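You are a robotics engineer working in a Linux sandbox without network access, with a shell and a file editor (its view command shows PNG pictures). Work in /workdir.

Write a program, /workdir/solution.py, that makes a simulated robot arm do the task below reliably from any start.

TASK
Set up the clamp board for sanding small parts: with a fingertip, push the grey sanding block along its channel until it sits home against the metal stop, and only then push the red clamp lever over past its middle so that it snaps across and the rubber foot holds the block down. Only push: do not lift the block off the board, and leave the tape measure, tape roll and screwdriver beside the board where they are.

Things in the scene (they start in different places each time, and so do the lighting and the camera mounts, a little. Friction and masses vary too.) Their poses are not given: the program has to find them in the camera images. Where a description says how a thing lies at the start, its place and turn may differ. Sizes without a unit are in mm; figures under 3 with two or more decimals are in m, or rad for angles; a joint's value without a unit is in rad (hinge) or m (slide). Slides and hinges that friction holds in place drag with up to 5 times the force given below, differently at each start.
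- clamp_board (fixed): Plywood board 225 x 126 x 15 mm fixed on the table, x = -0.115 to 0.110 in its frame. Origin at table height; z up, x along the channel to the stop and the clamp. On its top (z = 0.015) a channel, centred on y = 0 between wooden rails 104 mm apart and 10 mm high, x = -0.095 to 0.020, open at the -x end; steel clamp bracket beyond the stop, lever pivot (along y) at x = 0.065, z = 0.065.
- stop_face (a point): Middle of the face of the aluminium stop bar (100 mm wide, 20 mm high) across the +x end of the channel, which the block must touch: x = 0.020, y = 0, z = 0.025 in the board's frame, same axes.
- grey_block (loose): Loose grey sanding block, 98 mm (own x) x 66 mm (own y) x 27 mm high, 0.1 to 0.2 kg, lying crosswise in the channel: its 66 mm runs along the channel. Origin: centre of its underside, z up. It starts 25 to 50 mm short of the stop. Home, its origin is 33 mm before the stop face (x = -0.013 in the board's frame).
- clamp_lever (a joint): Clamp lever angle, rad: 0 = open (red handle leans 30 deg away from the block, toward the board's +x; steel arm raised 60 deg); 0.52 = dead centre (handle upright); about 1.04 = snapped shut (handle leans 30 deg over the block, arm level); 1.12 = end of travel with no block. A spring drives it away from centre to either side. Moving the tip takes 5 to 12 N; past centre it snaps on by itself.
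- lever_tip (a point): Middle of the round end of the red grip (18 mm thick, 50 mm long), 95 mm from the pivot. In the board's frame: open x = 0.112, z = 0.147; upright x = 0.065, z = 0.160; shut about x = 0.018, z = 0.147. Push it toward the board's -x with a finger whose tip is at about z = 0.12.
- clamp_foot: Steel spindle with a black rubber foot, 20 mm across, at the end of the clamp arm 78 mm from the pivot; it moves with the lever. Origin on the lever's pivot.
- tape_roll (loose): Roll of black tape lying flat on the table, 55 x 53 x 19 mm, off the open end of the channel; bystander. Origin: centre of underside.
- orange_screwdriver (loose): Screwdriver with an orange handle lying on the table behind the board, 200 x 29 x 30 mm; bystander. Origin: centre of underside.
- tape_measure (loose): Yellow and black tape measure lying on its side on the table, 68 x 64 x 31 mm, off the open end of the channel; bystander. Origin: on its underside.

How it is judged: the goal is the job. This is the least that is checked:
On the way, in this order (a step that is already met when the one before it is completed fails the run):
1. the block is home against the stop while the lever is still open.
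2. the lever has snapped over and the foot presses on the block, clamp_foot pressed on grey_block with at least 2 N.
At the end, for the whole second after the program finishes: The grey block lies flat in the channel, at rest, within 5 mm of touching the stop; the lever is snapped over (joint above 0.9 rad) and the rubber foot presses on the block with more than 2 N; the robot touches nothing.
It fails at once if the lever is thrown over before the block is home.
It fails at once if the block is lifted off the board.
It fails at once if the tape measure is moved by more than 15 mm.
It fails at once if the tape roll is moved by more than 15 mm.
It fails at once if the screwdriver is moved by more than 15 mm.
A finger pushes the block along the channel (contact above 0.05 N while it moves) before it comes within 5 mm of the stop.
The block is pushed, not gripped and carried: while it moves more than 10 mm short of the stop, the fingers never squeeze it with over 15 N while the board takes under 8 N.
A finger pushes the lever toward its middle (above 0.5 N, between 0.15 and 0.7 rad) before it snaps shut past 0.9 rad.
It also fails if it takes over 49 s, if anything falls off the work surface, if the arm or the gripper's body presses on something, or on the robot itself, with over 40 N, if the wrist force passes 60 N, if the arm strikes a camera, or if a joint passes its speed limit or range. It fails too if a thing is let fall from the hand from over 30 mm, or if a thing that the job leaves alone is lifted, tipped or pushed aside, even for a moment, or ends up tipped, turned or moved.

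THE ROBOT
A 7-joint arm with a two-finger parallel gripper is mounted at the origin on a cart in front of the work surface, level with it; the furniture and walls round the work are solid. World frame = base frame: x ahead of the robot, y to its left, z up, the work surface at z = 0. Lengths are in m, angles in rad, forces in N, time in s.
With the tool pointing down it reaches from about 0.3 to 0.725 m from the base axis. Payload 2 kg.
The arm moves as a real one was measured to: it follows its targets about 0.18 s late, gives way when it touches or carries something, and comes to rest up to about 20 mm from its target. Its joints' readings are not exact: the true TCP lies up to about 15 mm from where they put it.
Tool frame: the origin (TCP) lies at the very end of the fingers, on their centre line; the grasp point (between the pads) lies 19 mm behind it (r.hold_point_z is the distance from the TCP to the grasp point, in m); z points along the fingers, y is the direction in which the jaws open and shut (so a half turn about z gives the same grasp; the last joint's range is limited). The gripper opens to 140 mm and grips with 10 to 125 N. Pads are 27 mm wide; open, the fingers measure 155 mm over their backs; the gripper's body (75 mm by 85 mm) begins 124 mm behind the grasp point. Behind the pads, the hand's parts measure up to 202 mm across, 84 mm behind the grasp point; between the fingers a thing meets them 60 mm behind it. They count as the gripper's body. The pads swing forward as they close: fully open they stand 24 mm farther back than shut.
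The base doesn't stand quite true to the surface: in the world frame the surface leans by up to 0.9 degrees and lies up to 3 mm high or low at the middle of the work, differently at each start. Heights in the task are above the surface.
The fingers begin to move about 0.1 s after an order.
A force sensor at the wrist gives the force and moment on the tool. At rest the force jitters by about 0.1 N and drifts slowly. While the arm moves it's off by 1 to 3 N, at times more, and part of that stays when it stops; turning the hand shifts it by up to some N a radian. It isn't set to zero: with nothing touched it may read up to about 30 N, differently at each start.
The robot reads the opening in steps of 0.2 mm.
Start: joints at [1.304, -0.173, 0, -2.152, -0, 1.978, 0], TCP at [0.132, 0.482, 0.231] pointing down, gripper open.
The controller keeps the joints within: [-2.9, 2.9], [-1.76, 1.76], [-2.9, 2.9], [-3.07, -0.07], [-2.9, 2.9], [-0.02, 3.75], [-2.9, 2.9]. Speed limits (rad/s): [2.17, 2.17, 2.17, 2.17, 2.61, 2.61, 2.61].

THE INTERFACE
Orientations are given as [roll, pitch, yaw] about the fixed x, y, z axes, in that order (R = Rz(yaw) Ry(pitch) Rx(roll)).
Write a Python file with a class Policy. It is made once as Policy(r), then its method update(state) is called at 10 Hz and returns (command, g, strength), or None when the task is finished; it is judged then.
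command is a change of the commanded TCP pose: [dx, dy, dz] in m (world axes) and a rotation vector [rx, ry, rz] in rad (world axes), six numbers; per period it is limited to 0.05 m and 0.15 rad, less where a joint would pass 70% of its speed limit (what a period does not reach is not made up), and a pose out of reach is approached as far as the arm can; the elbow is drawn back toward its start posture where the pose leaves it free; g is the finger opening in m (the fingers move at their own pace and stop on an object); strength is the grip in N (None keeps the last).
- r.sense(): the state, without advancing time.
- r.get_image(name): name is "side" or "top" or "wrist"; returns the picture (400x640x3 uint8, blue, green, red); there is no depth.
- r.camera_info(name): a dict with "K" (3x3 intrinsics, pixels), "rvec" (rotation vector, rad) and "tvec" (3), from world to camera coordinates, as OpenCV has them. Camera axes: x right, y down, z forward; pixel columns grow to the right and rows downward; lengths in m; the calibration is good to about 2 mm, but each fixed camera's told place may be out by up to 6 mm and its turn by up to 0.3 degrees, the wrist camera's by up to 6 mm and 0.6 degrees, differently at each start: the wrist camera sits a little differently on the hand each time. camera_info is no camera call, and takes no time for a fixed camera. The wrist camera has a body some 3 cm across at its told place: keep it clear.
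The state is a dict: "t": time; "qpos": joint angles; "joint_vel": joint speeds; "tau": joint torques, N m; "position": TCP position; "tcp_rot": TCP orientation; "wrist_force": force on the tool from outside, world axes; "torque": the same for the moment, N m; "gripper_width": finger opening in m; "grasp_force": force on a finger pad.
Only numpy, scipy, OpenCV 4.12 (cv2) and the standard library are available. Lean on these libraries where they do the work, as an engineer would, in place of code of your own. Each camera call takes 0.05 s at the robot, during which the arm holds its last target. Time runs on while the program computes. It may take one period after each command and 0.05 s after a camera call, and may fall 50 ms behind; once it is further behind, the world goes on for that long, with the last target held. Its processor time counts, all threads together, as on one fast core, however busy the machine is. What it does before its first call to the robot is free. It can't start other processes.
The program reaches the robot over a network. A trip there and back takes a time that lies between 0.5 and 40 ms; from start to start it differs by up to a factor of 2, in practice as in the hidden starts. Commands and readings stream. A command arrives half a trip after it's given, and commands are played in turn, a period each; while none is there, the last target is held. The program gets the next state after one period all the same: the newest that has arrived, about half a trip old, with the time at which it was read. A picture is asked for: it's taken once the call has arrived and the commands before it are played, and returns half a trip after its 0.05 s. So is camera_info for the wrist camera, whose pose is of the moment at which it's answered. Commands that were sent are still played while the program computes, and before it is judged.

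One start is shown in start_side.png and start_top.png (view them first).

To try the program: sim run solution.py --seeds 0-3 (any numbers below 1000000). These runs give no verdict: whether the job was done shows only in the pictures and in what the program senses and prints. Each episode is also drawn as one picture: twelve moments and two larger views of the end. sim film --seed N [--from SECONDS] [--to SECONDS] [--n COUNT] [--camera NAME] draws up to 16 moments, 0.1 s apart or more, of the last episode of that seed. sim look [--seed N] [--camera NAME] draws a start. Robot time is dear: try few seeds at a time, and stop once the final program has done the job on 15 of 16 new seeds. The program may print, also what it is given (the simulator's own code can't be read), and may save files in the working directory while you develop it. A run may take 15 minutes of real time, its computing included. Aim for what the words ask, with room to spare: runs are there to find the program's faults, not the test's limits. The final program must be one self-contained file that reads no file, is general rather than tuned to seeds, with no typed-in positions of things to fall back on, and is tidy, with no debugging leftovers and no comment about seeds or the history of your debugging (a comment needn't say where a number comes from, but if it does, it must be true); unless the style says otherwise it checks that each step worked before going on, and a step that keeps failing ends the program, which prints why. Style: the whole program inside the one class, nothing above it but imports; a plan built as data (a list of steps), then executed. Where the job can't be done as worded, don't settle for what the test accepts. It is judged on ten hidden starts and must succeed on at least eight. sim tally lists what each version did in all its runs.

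View /workdir/start_side.png

View /workdir/start_top.png

```bash
cd /workdir; ls -la; sim --help; sim run --help; sim look --help; sim film --help; python3 -c "import cv2,scipy;print(cv2.__version__,scipy.__version__)"; nproc
```

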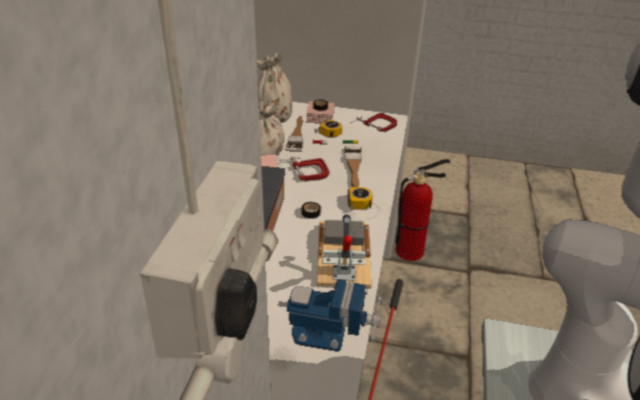

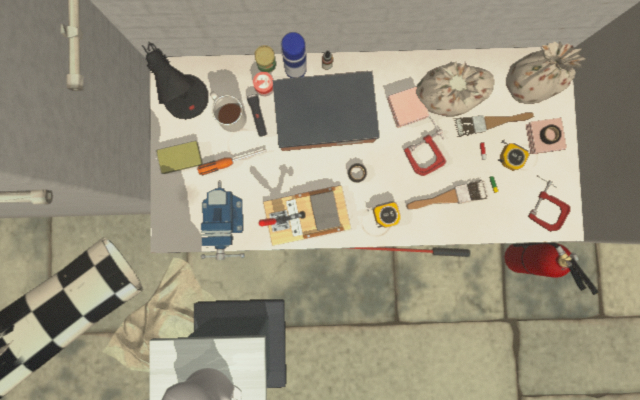

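```text
total 708
drwxr-xr-x  3 agent agent   4096 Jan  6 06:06 .
drwxr-xr-x 23 root  root    4096 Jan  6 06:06 ..
drwxr-xr-x  2 agent agent   4096 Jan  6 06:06 pics
-rw-r--r--  1 agent agent 325301 Jan  1  1970 start_side.png
-rw-r--r--  1 agent agent 384042 Jan  1  1970 start_top.png
usage: sim [-h] {run,look,film,tally} ...

positional arguments:
  {run,look,film,tally}

options:
  -h, --help            show this help message and exit
usage: sim run [-h] [--seeds SEEDS] [--film] program

positional arguments:
  program

options:
  -h, --help     show this help message and exit
  --seeds SEEDS
  --film
usage: sim look [-h] [--seed SEED] [--camera CAMERA]

options:
  -h, --help       show this help message and exit
  --seed SEED
  --camera CAMERA
usage: sim film [-h] [--seed SEED] [--from START] [--to STOP] [--n N]
                [--camera CAMERA]

options:
  -h, --help       show this help message and exit
  --seed SEED
  --from START
  --to STOP
  --n N
  --camera CAMERA
4.12.0 1.16.1
4
```

```bash
cd /workdir; for s in 0 1 2 3; do for c in top side wrist; do sim look --seed $s --camera $c; done; done; ls -la . pics
```

```text
picture: /workdir/pics/look_1.png
picture: /workdir/pics/look_2.png
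picture: /workdir/pics/look_3.png
picture: /workdir/pics/look_4.png
picture: /workdir/pics/look_5.png
picture: /workdir/pics/look_6.png
picture: /workdir/pics/look_7.png
picture: /workdir/pics/look_8.png
picture: /workdir/pics/look_9.png
picture: /workdir/pics/look_10.png
picture: /workdir/pics/look_11.png
picture: /workdir/pics/look_12.png
.:
total 708
drwxr-xr-x  3 agent agent   4096 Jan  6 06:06 .
drwxr-xr-x 23 root  root    4096 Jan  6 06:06 ..
drwxr-xr-x  2 agent agent   4096 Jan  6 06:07 pics
-rw-r--r--  1 agent agent 325301 Jan  1  1970 start_side.png
-rw-r--r--  1 agent agent 384042 Jan  1  1970 start_top.png

pics:
total 3980
drwxr-xr-x 2 agent agent   4096 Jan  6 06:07 .
drwxr-xr-x 3 agent agent   4096 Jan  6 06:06 ..
-rw-r--r-- 1 agent agent 382184 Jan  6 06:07 look_1.png
-rw-r--r-- 1 agent agent 384952 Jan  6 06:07 look_10.png
-rw-r--r-- 1 agent agent 334853 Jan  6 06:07 look_11.png
-rw-r--r-- 1 agent agent 296773 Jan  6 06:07 look_12.png
-rw-r--r-- 1 agent agent 330402 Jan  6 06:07 look_2.png
-rw-r--r-- 1 agent agent 293699 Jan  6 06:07 look_3.png
-rw-r--r-- 1 agent agent 385318 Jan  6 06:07 look_4.png
-rw-r--r-- 1 agent agent 329015 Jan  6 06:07 look_5.png
-rw-r--r-- 1 agent agent 282813 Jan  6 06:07 look_6.png
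-rw-r--r-- 1 agent agent 388429 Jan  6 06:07 look_7.png
-rw-r--r-- 1 agent agent 335397 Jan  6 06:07 look_8.png
-rw-r--r-- 1 agent agent 300234 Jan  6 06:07 look_9.png
```

```bash
cd /workdir; python3 -c "
import cv2,numpy as np
im=[cv2.imread(f'pics/look_{i}.png') for i in range(1,13)]
cv2.imwrite('m.png',np.vstack([np.hstack(im[i*3:i*3+3]) for i in range(4)]))"
```

View /workdir/m.png

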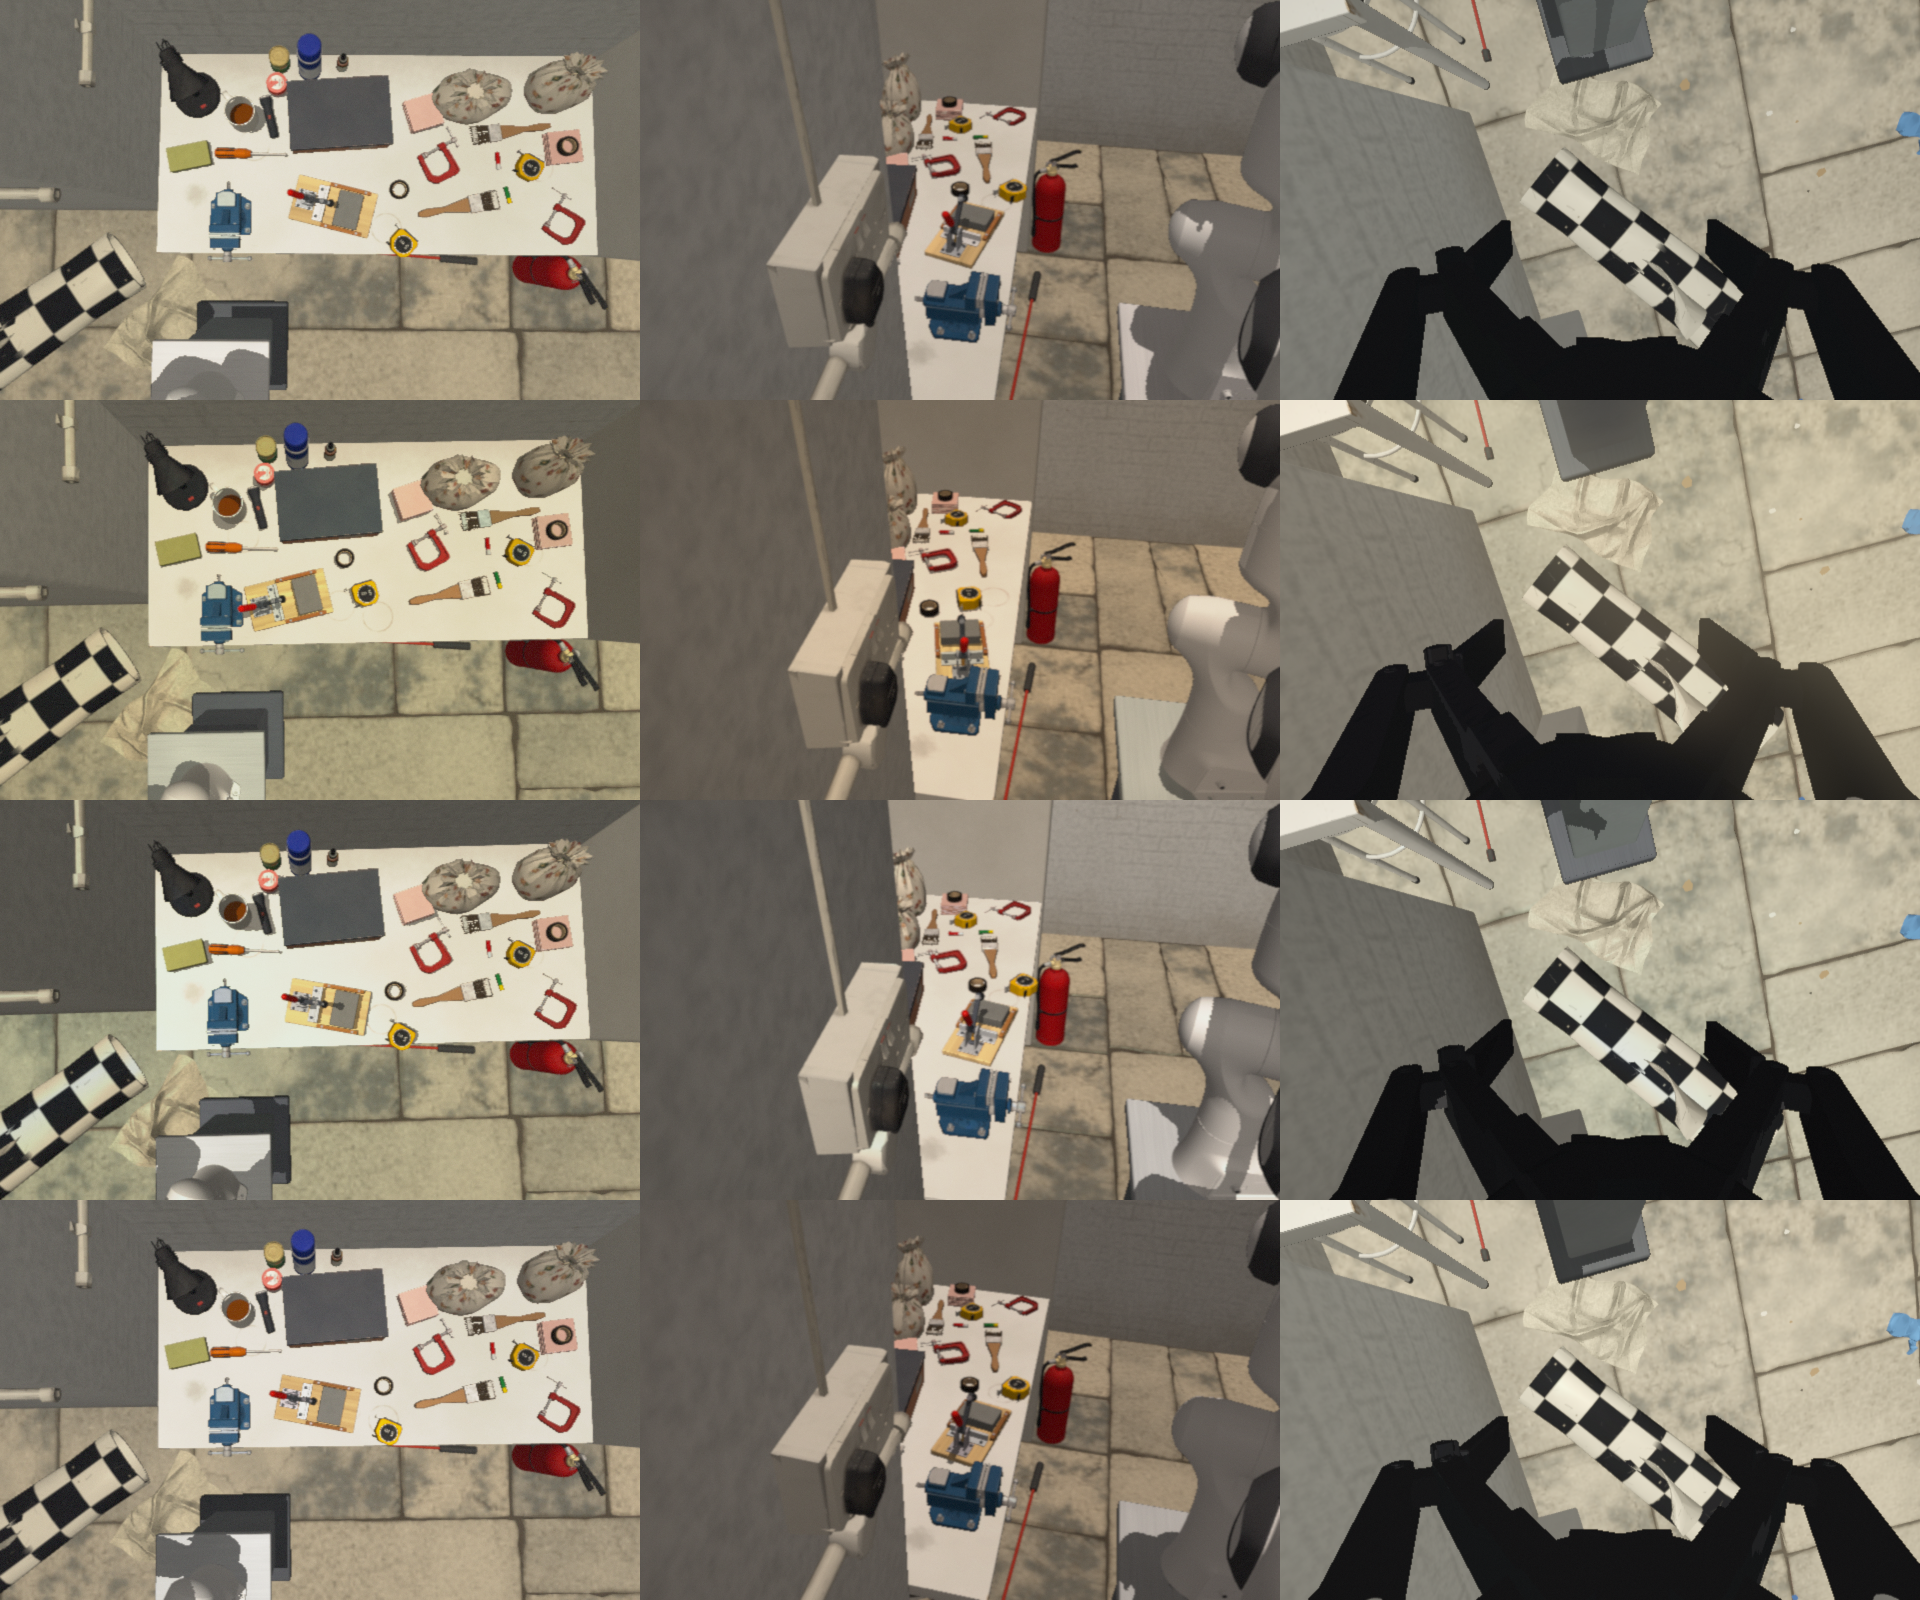

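```bash
cd /workdir; mkdir -p d; cat > probe.py <<'E'
import numpy as np, cv2, pickle, time
class Policy:
    def __init__(s,r):
        s.r=r
        print([a for a in dir(r) if not a.startswith('_')], r.hold_point_z)
    def update(s,st):
        np.set_printoptions(precision=4,suppress=True)
        print(st)
        d={'st':st}
        for c in ('top','side','wrist'):
            i=s.r.camera_info(c); d[c]=(s.r.get_image(c),i)
            R=cv2.Rodrigues(np.array(i['rvec'],float))[0]
            print(c,i,'pos',-R.T@np.array(i['tvec']),'\n',R)
        pickle.dump(d,open('d/p_%d.pkl'%(abs(st['wrist_force'][0])*1e4),'wb'))
        return None
E
sim run probe.py --seeds 1; ls d
```

```text
seed 1: ran (1.55 s)
  peaks (forces smoothed over 0.04 s; joint_speed as a share of its limit): {'wrist_N': 0.05, 'joint_speed': 0.0}
  printed:
    ['Unreachable', 'camera_info', 'get_image', 'hold_point_z', 'sense'] 0.0188
    {'t': 0.0, 'qpos': array([ 1.304 , -0.169 ,  0.    , -2.1521,  0.    ,  1.9783, -0.    ]), 'joint_vel': array([-0.0005,  0.0001,  0.0007,  0.0004,  0.    ,  0.0008,  0.0003]), 'tau': array([ -0.3492, -26.1812,  -0.5151,  24.3943,   0.6763,   2.6824,
             0.0751]), 'position': array([0.1316, 0.4817, 0.2288]), 'tcp_rot': array([-3.1416,  0.0049,  1.304 ]), 'wrist_force': array([  1.739 , -11.2207,  -5.0724]), 'torque': array([-0.1305,  0.0287, -0.1203]), 'grasp_force': 0.0, 'gripper_width': 0.13992}
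    top {'K': array([[511.3559,   0.    , 314.1356],
           [  0.    , 511.3559, 192.6738],
           [  0.    ,   0.    ,   1.    ]]), 'rvec': array([ 2.1866, -2.2288,  0.0453]), 'tvec': array([-0.2881,  0.53  ,  1.3988])} pos [ 0.4766 -0.2877  1.4179] 
     [[-0.0192 -0.9998  0.0068]
     [-0.9992  0.019  -0.034 ]
     [ 0.0339 -0.0074 -0.9994]]
    side {'K': array([[553.972 ,   0.    , 317.9333],
           [  0.    , 553.972 , 201.426 ],
           [  0.    ,   0.    ,   1.    ]]), 'rvec': array([ 0.2271, -2.7543,  1.3515]), 'tvec': array([0.4727, 0.325 , 1.1052])} pos [0.3641 0.7429 0.9306] 
     [[-0.987  -0.1607  0.0065]
     [-0.1035  0.6036 -0.7906]
     [ 0.1231 -0.781  -0.6123]]
    wrist {'K': array([[288.8217,   0.    , 318.5086],
           [  0.    , 288.8217, 196.4225],
           [  0.    ,   0.    ,   1.    ]]), 'rvec': array([-0.4106, -3.0734, -0.3079]), 'tvec': array([ 0.0048, -0.5149,  0.3585])} pos [0.1188 0.417  0.4534] 
     [[-0.965   0.2624  0.0008]
     [ 0.2574  0.9457  0.1983]
     [ 0.0513  0.1915 -0.9801]]
1 run
p_17390.pkl
```

```bash
cd /workdir; cat > rect.py <<'E'
import cv2,numpy as np,pickle
d=pickle.load(open('d/p_17390.pkl','rb'))
im,i=d['top']
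def bp(i,u,v,z):
    R=cv2.Rodrigues(i['rvec'])[0];c=-R.T@i['tvec'];r=R.T@np.linalg.inv(i['K'])@[u,v,1];return c+r*(z-c[2])/r[2]
for p in [(290,200),(150,245),(160,45),(222,210),(150,205)]: print(p,bp(i,*p,0))
a=cv2.resize(im[140:270,180:400],None,fx=5,fy=5,interpolation=cv2.INTER_CUBIC)
b=cv2.resize(d['side'][0][200:360,260:400],None,fx=650/160,fy=650/160,interpolation=cv2.INTER_CUBIC)
cv2.imwrite('m.png',np.hstack([a,b]))
E
python3 rect.py
```

View /workdir/m.png

```text
(290, 200) [ 0.50564215 -0.23091304  0.        ]
(150, 245) [0.38886783 0.15734516 0.        ]
(160, 45) [0.94598322 0.12479873 0.        ]
(222, 210) [ 0.48155603 -0.04229172  0.        ]
(150, 205) [0.49920246 0.1564255  0.        ]
```

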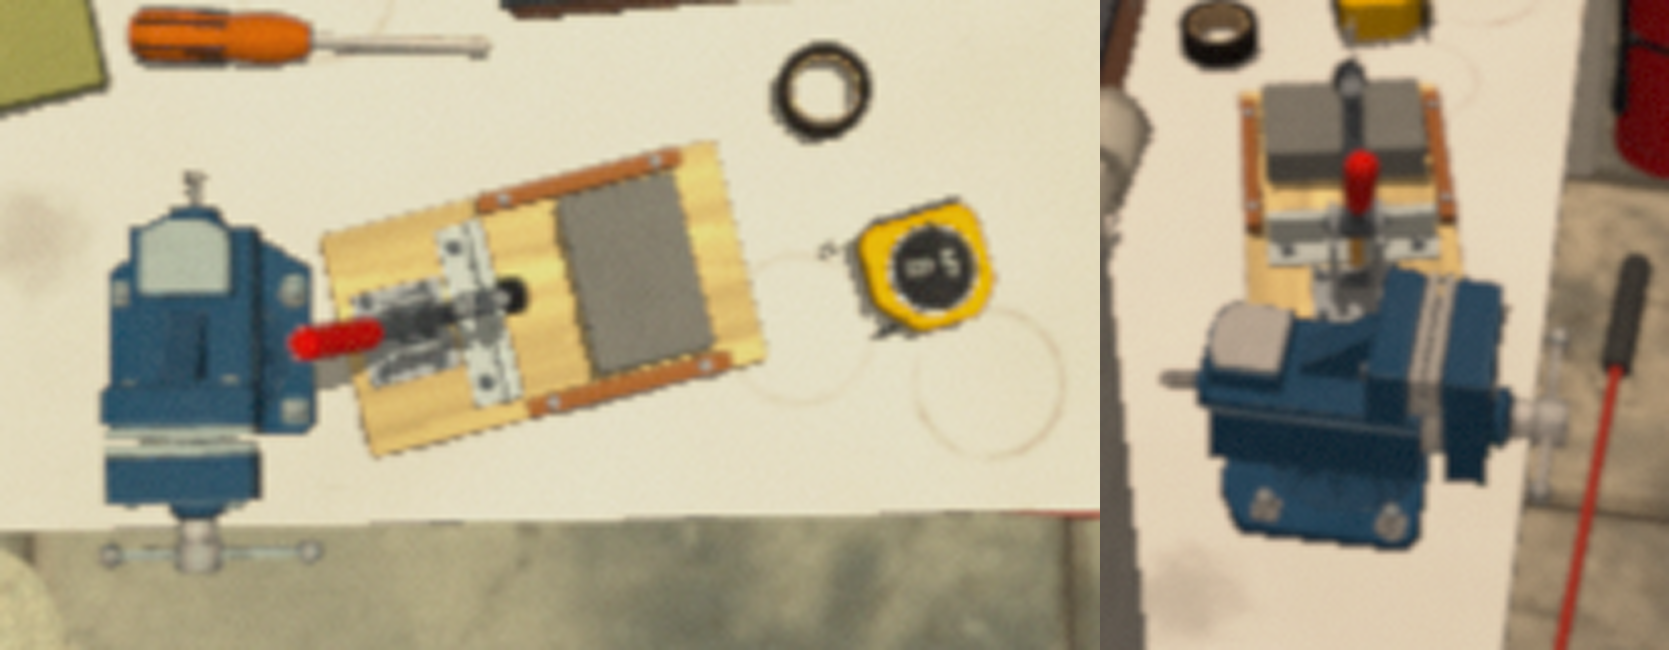

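```bash
cd /workdir; cat > tri.py <<'E'
import cv2,numpy as np,pickle
d=pickle.load(open('d/p_17390.pkl','rb'))
def P(i): return i['K']@np.c_[cv2.Rodrigues(i['rvec'])[0],i['tvec']]
def tri(a,b):
    a=np.array([180+a[0]/5-.5,140+a[1]/5-.5]);b=np.array([260+(b[0]-1100)/4.0625-.5,200+b[1]/4.0625-.5])
    X=cv2.triangulatePoints(P(d['top'][1]),P(d['side'][1]),a,b);print((X[:3]/X[3]).ravel())
tri((105,440),(1425,378));tri((258,443),(1445,277));tri((303,345),(1362,165));tri((185,255),(1250,330));tri((455,245),(1290,248))
E
python3 tri.py
for s in 4 5 6 7 8 9 10 11 12 13 14 15 16 17 18 19; do sim look --seed $s --camera top; done >/dev/null
python3 -c "
import cv2,numpy as np
im=[cv2.resize(cv2.imread(f'pics/look_{i}.png')[120:280,180:440],None,fx=1.8,fy=1.8) for i in range(13,29)]
cv2.imwrite('m.png',np.vstack([np.hstack(im[i*4:i*4+4]) for i in range(4)]))"
```

View /workdir/m.png

```text
[ 0.43797832 -0.00823794  0.12038198]
[ 0.43622864 -0.08449432  0.11483901]
[ 0.48485072 -0.11407769  0.15834388]
[ 0.53194487 -0.04589084  0.09898722]
[ 0.53660055 -0.1797701   0.02907855]
```

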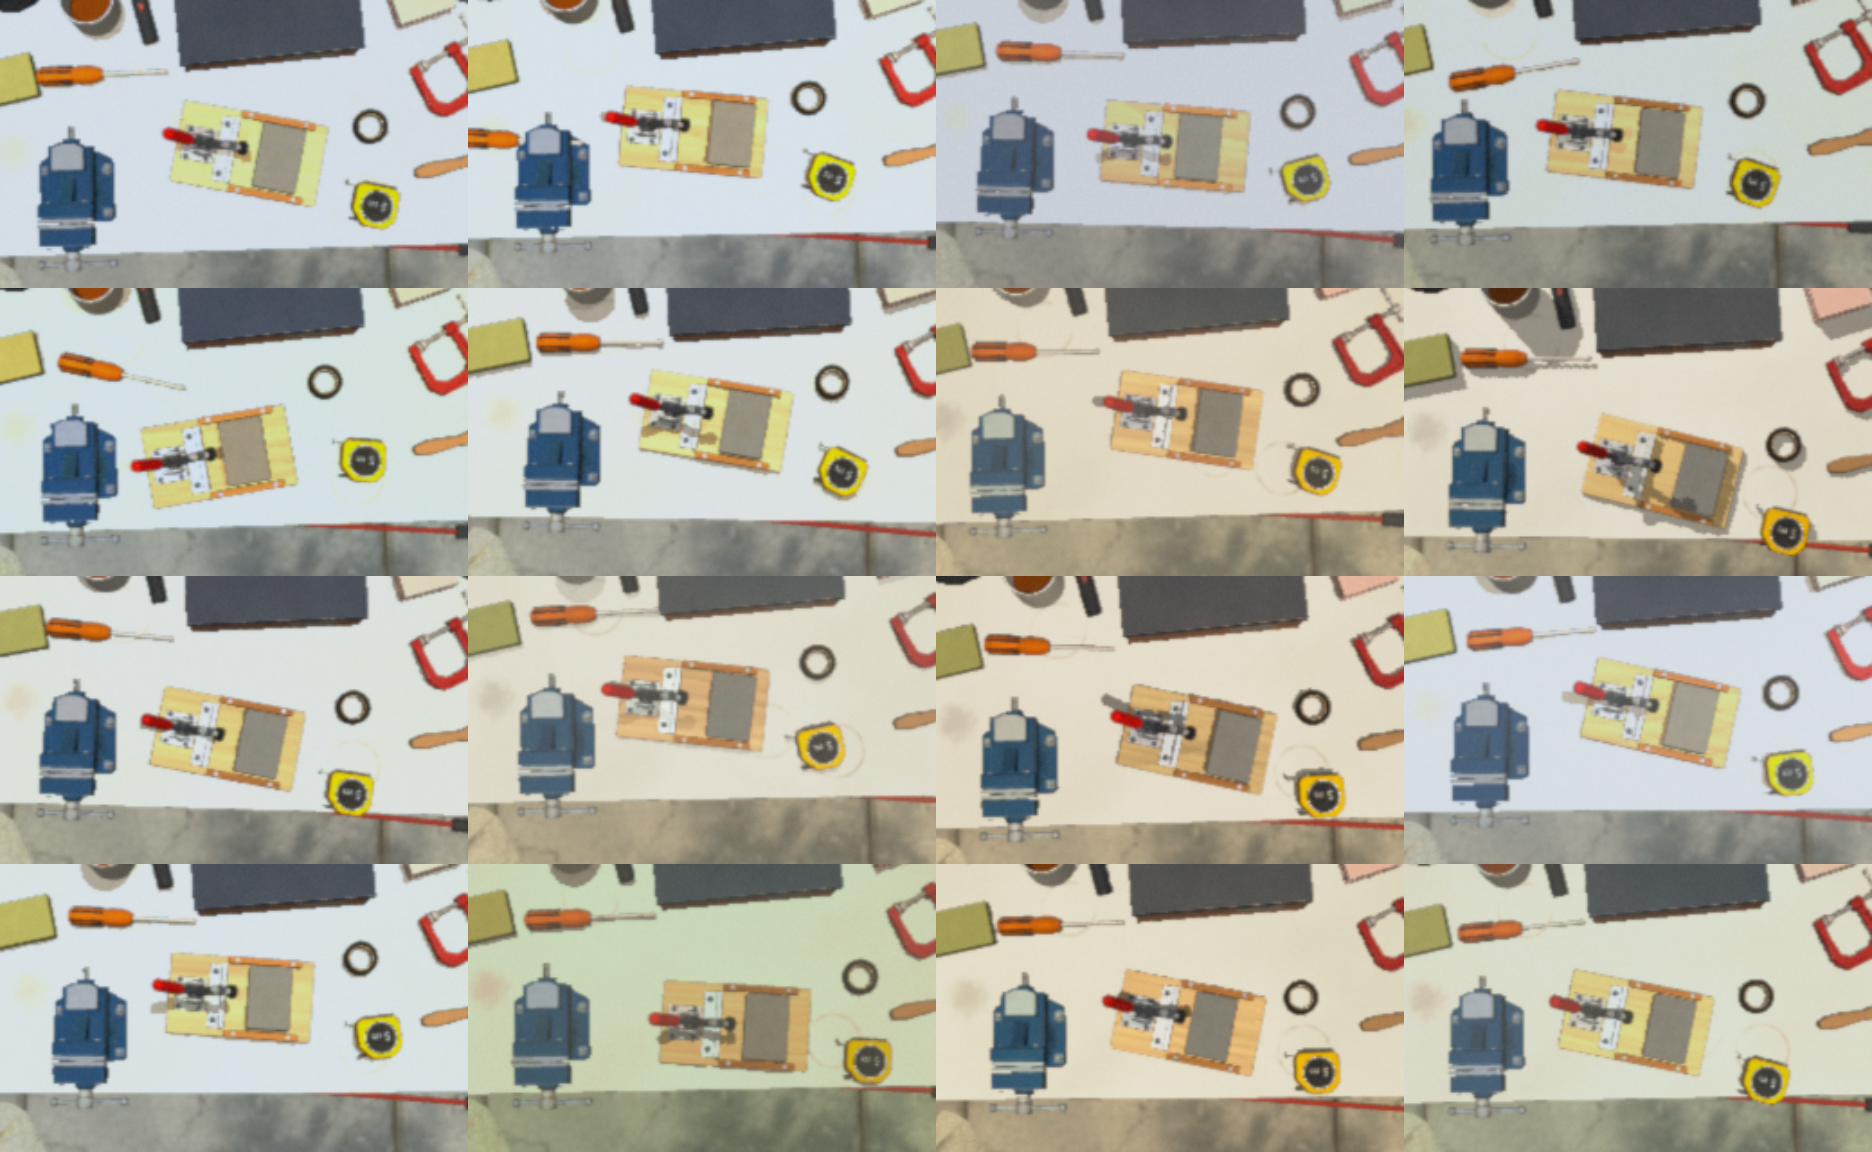

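```bash
cd /workdir; cat > explore.py <<'E'
import numpy as np, cv2, pickle, time
from scipy.spatial.transform import Rotation as Rot
def warmth(im):
    f=im.astype(np.float32); return (f[...,2]-f[...,0])/(f[...,2]+f[...,0]+30)
def coarse(im,i):
    cell=0.004
    xs,ys=np.arange(0.2,0.9,cell),np.arange(-0.8,0.4,cell)
    P=i['K']@np.c_[cv2.Rodrigues(i['rvec'])[0],i['tvec']]
    H=P@np.array([[cell,0,xs[0]],[0,cell,ys[0]],[0,0,0.015],[0,0,1]])
    m=cv2.warpPerspective(np.clip(warmth(im),0,0.35),H,(len(xs),len(ys)),flags=cv2.INTER_LINEAR|cv2.WARP_INVERSE_MAP)
    g=np.arange(-36,37)*cell; X,Y=np.meshgrid(g,g); best=(-1,)
    for a in np.radians(np.arange(0,360,4)):
        x=X*np.cos(a)+Y*np.sin(a); y=np.abs(-X*np.sin(a)+Y*np.cos(a))
        box=lambda x0,x1,h:(x>x0)&(x<x1)&(y<h)
        wood=box(-.115,.110,.063)&~box(-.096,-.005,.049)&~box(.02,.04,.05)&~box(0,.11,.024)
        bare=(box(-.127,.122,.075)&~box(-.115,.13,.063))|box(-.071,-.03,.049)|box(.02,.04,.05)|box(.04,.09,.022)
        t=(wood/wood.sum()-bare/bare.sum()).astype(np.float32)
        _,v,_,l=cv2.minMaxLoc(cv2.matchTemplate(m,t,cv2.TM_CCORR))
        if v>best[0]: best=(v,xs[l[0]+36],ys[l[1]+36],a)
    return best
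class Policy:
    def __init__(s,r):
        s.r=r; s.g=s.run(); s.log=[]; s.shots=[]
    def update(s,st):
        s.st=st; s.log.append(st)
        return next(s.g,None)
    def go(s,p,yaw,T,g=0.0):
        p0,y0=s.p.copy(),s.yaw; n=int(T*10)
        for k in range(1,n+1):
            u=k/n; u=u*u*(3-2*u); q=p0+(p-p0)*u; y=y0+(yaw-y0)*u
            c=np.r_[q-s.p,0,0,y-s.yaw]; s.p,s.yaw=q,y; s.st['cmd']=np.r_[q,y]
            yield c,g,20
    def shot(s):
        s.shots.append((s.r.get_image('wrist'),s.r.camera_info('wrist'),s.r.sense()))
        print(s.st['t'],s.p,s.st['position']-s.p,s.st['tcp_rot'],s.yaw,s.st['wrist_force'],s.st['gripper_width'],s.st['qpos'])
    def run(s):
        np.set_printoptions(precision=4,suppress=True,linewidth=200)
        top=(s.r.get_image('top'),s.r.camera_info('top'))
        v,x,y,a=b=coarse(*top); print(b)
        s.p=s.st['position'].copy(); s.yaw=s.st['tcp_rot'][2]
        W=lambda bx,z:np.array([x+bx*np.cos(a),y+bx*np.sin(a),z])
        for bx,z,T,g in [(-.11,.22,5,0),(-.12,.13,1.5,0),(-.125,.07,1.5,0),(-.125,.07,1.5,0.01),(-.11,.22,1.5,0),(0.0,.22,1.5,0),(0.06,.21,1.5,0),(0.14,.2,1.5,0),(0.14,.2,1.5,0.14)]:
            yield from s.go(W(bx,z),a-np.pi,T,g); yield from s.go(s.p,s.yaw,1,g); s.shot()
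        pickle.dump((top,b,s.shots,s.log),open('d/e_%d.pkl'%(abs(s.log[0]['wrist_force'][0])*1e4),'wb'))
E
cat > t.py <<'E'
from explore import *
i=pickle.load(open('d/p_17390.pkl','rb'))['top'][1]
for k in [1,4,7,10]+list(range(13,29)):
    t=time.time();b=coarse(cv2.imread(f'pics/look_{k}.png'),i);print(k,np.round(b,3),np.degrees(b[3]),time.time()-t)
E
python3 t.py
```

```text
1 [ 0.189  0.488 -0.344  1.326] 76.0 0.1719050407409668
4 [ 0.193  0.508 -0.224  1.815] 104.0 0.16678571701049805
7 [ 0.186  0.488 -0.332  1.396] 80.0 0.14414453506469727
10 [ 0.195  0.496 -0.3    1.396] 80.0 0.16479778289794922
13 [ 0.144  0.492 -0.304  1.396] 80.0 0.1713857650756836
14 [ 0.17   0.524 -0.268  1.466] 84.0 0.16188454627990723
15 [ 0.156  0.504 -0.288  1.466] 84.0 0.16088008880615234
16 [ 0.175  0.512 -0.264  1.466] 84.0 0.16193079948425293
17 [ 0.169  0.468 -0.26   1.745] 100.0 0.15918731689453125
18 [ 0.166  0.524 -0.304  1.396] 80.0 0.18246197700500488
19 [ 0.168  0.524 -0.308  1.396] 80.0 0.19051885604858398
20 [ 0.186  0.444 -0.32   1.326] 76.0 0.17748236656188965
21 [ 0.186  0.48  -0.272  1.396] 80.0 0.1855466365814209
22 [ 0.182  0.532 -0.268  1.466] 84.0 0.17472338676452637
23 [ 0.188  0.476 -0.324  1.326] 76.0 0.16776251792907715
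24 [ 0.156  0.516 -0.316  1.326] 76.0 0.15559864044189453
25 [ 0.176  0.52  -0.292  1.466] 84.0 0.13666319847106934
26 [ 0.176  0.476 -0.332  1.466] 84.0 0.16605424880981445
27 [ 0.196  0.484 -0.308  1.326] 76.0 0.14720988273620605
28 [ 0.166  0.484 -0.28   1.326] 76.0 0.1731724739074707
```

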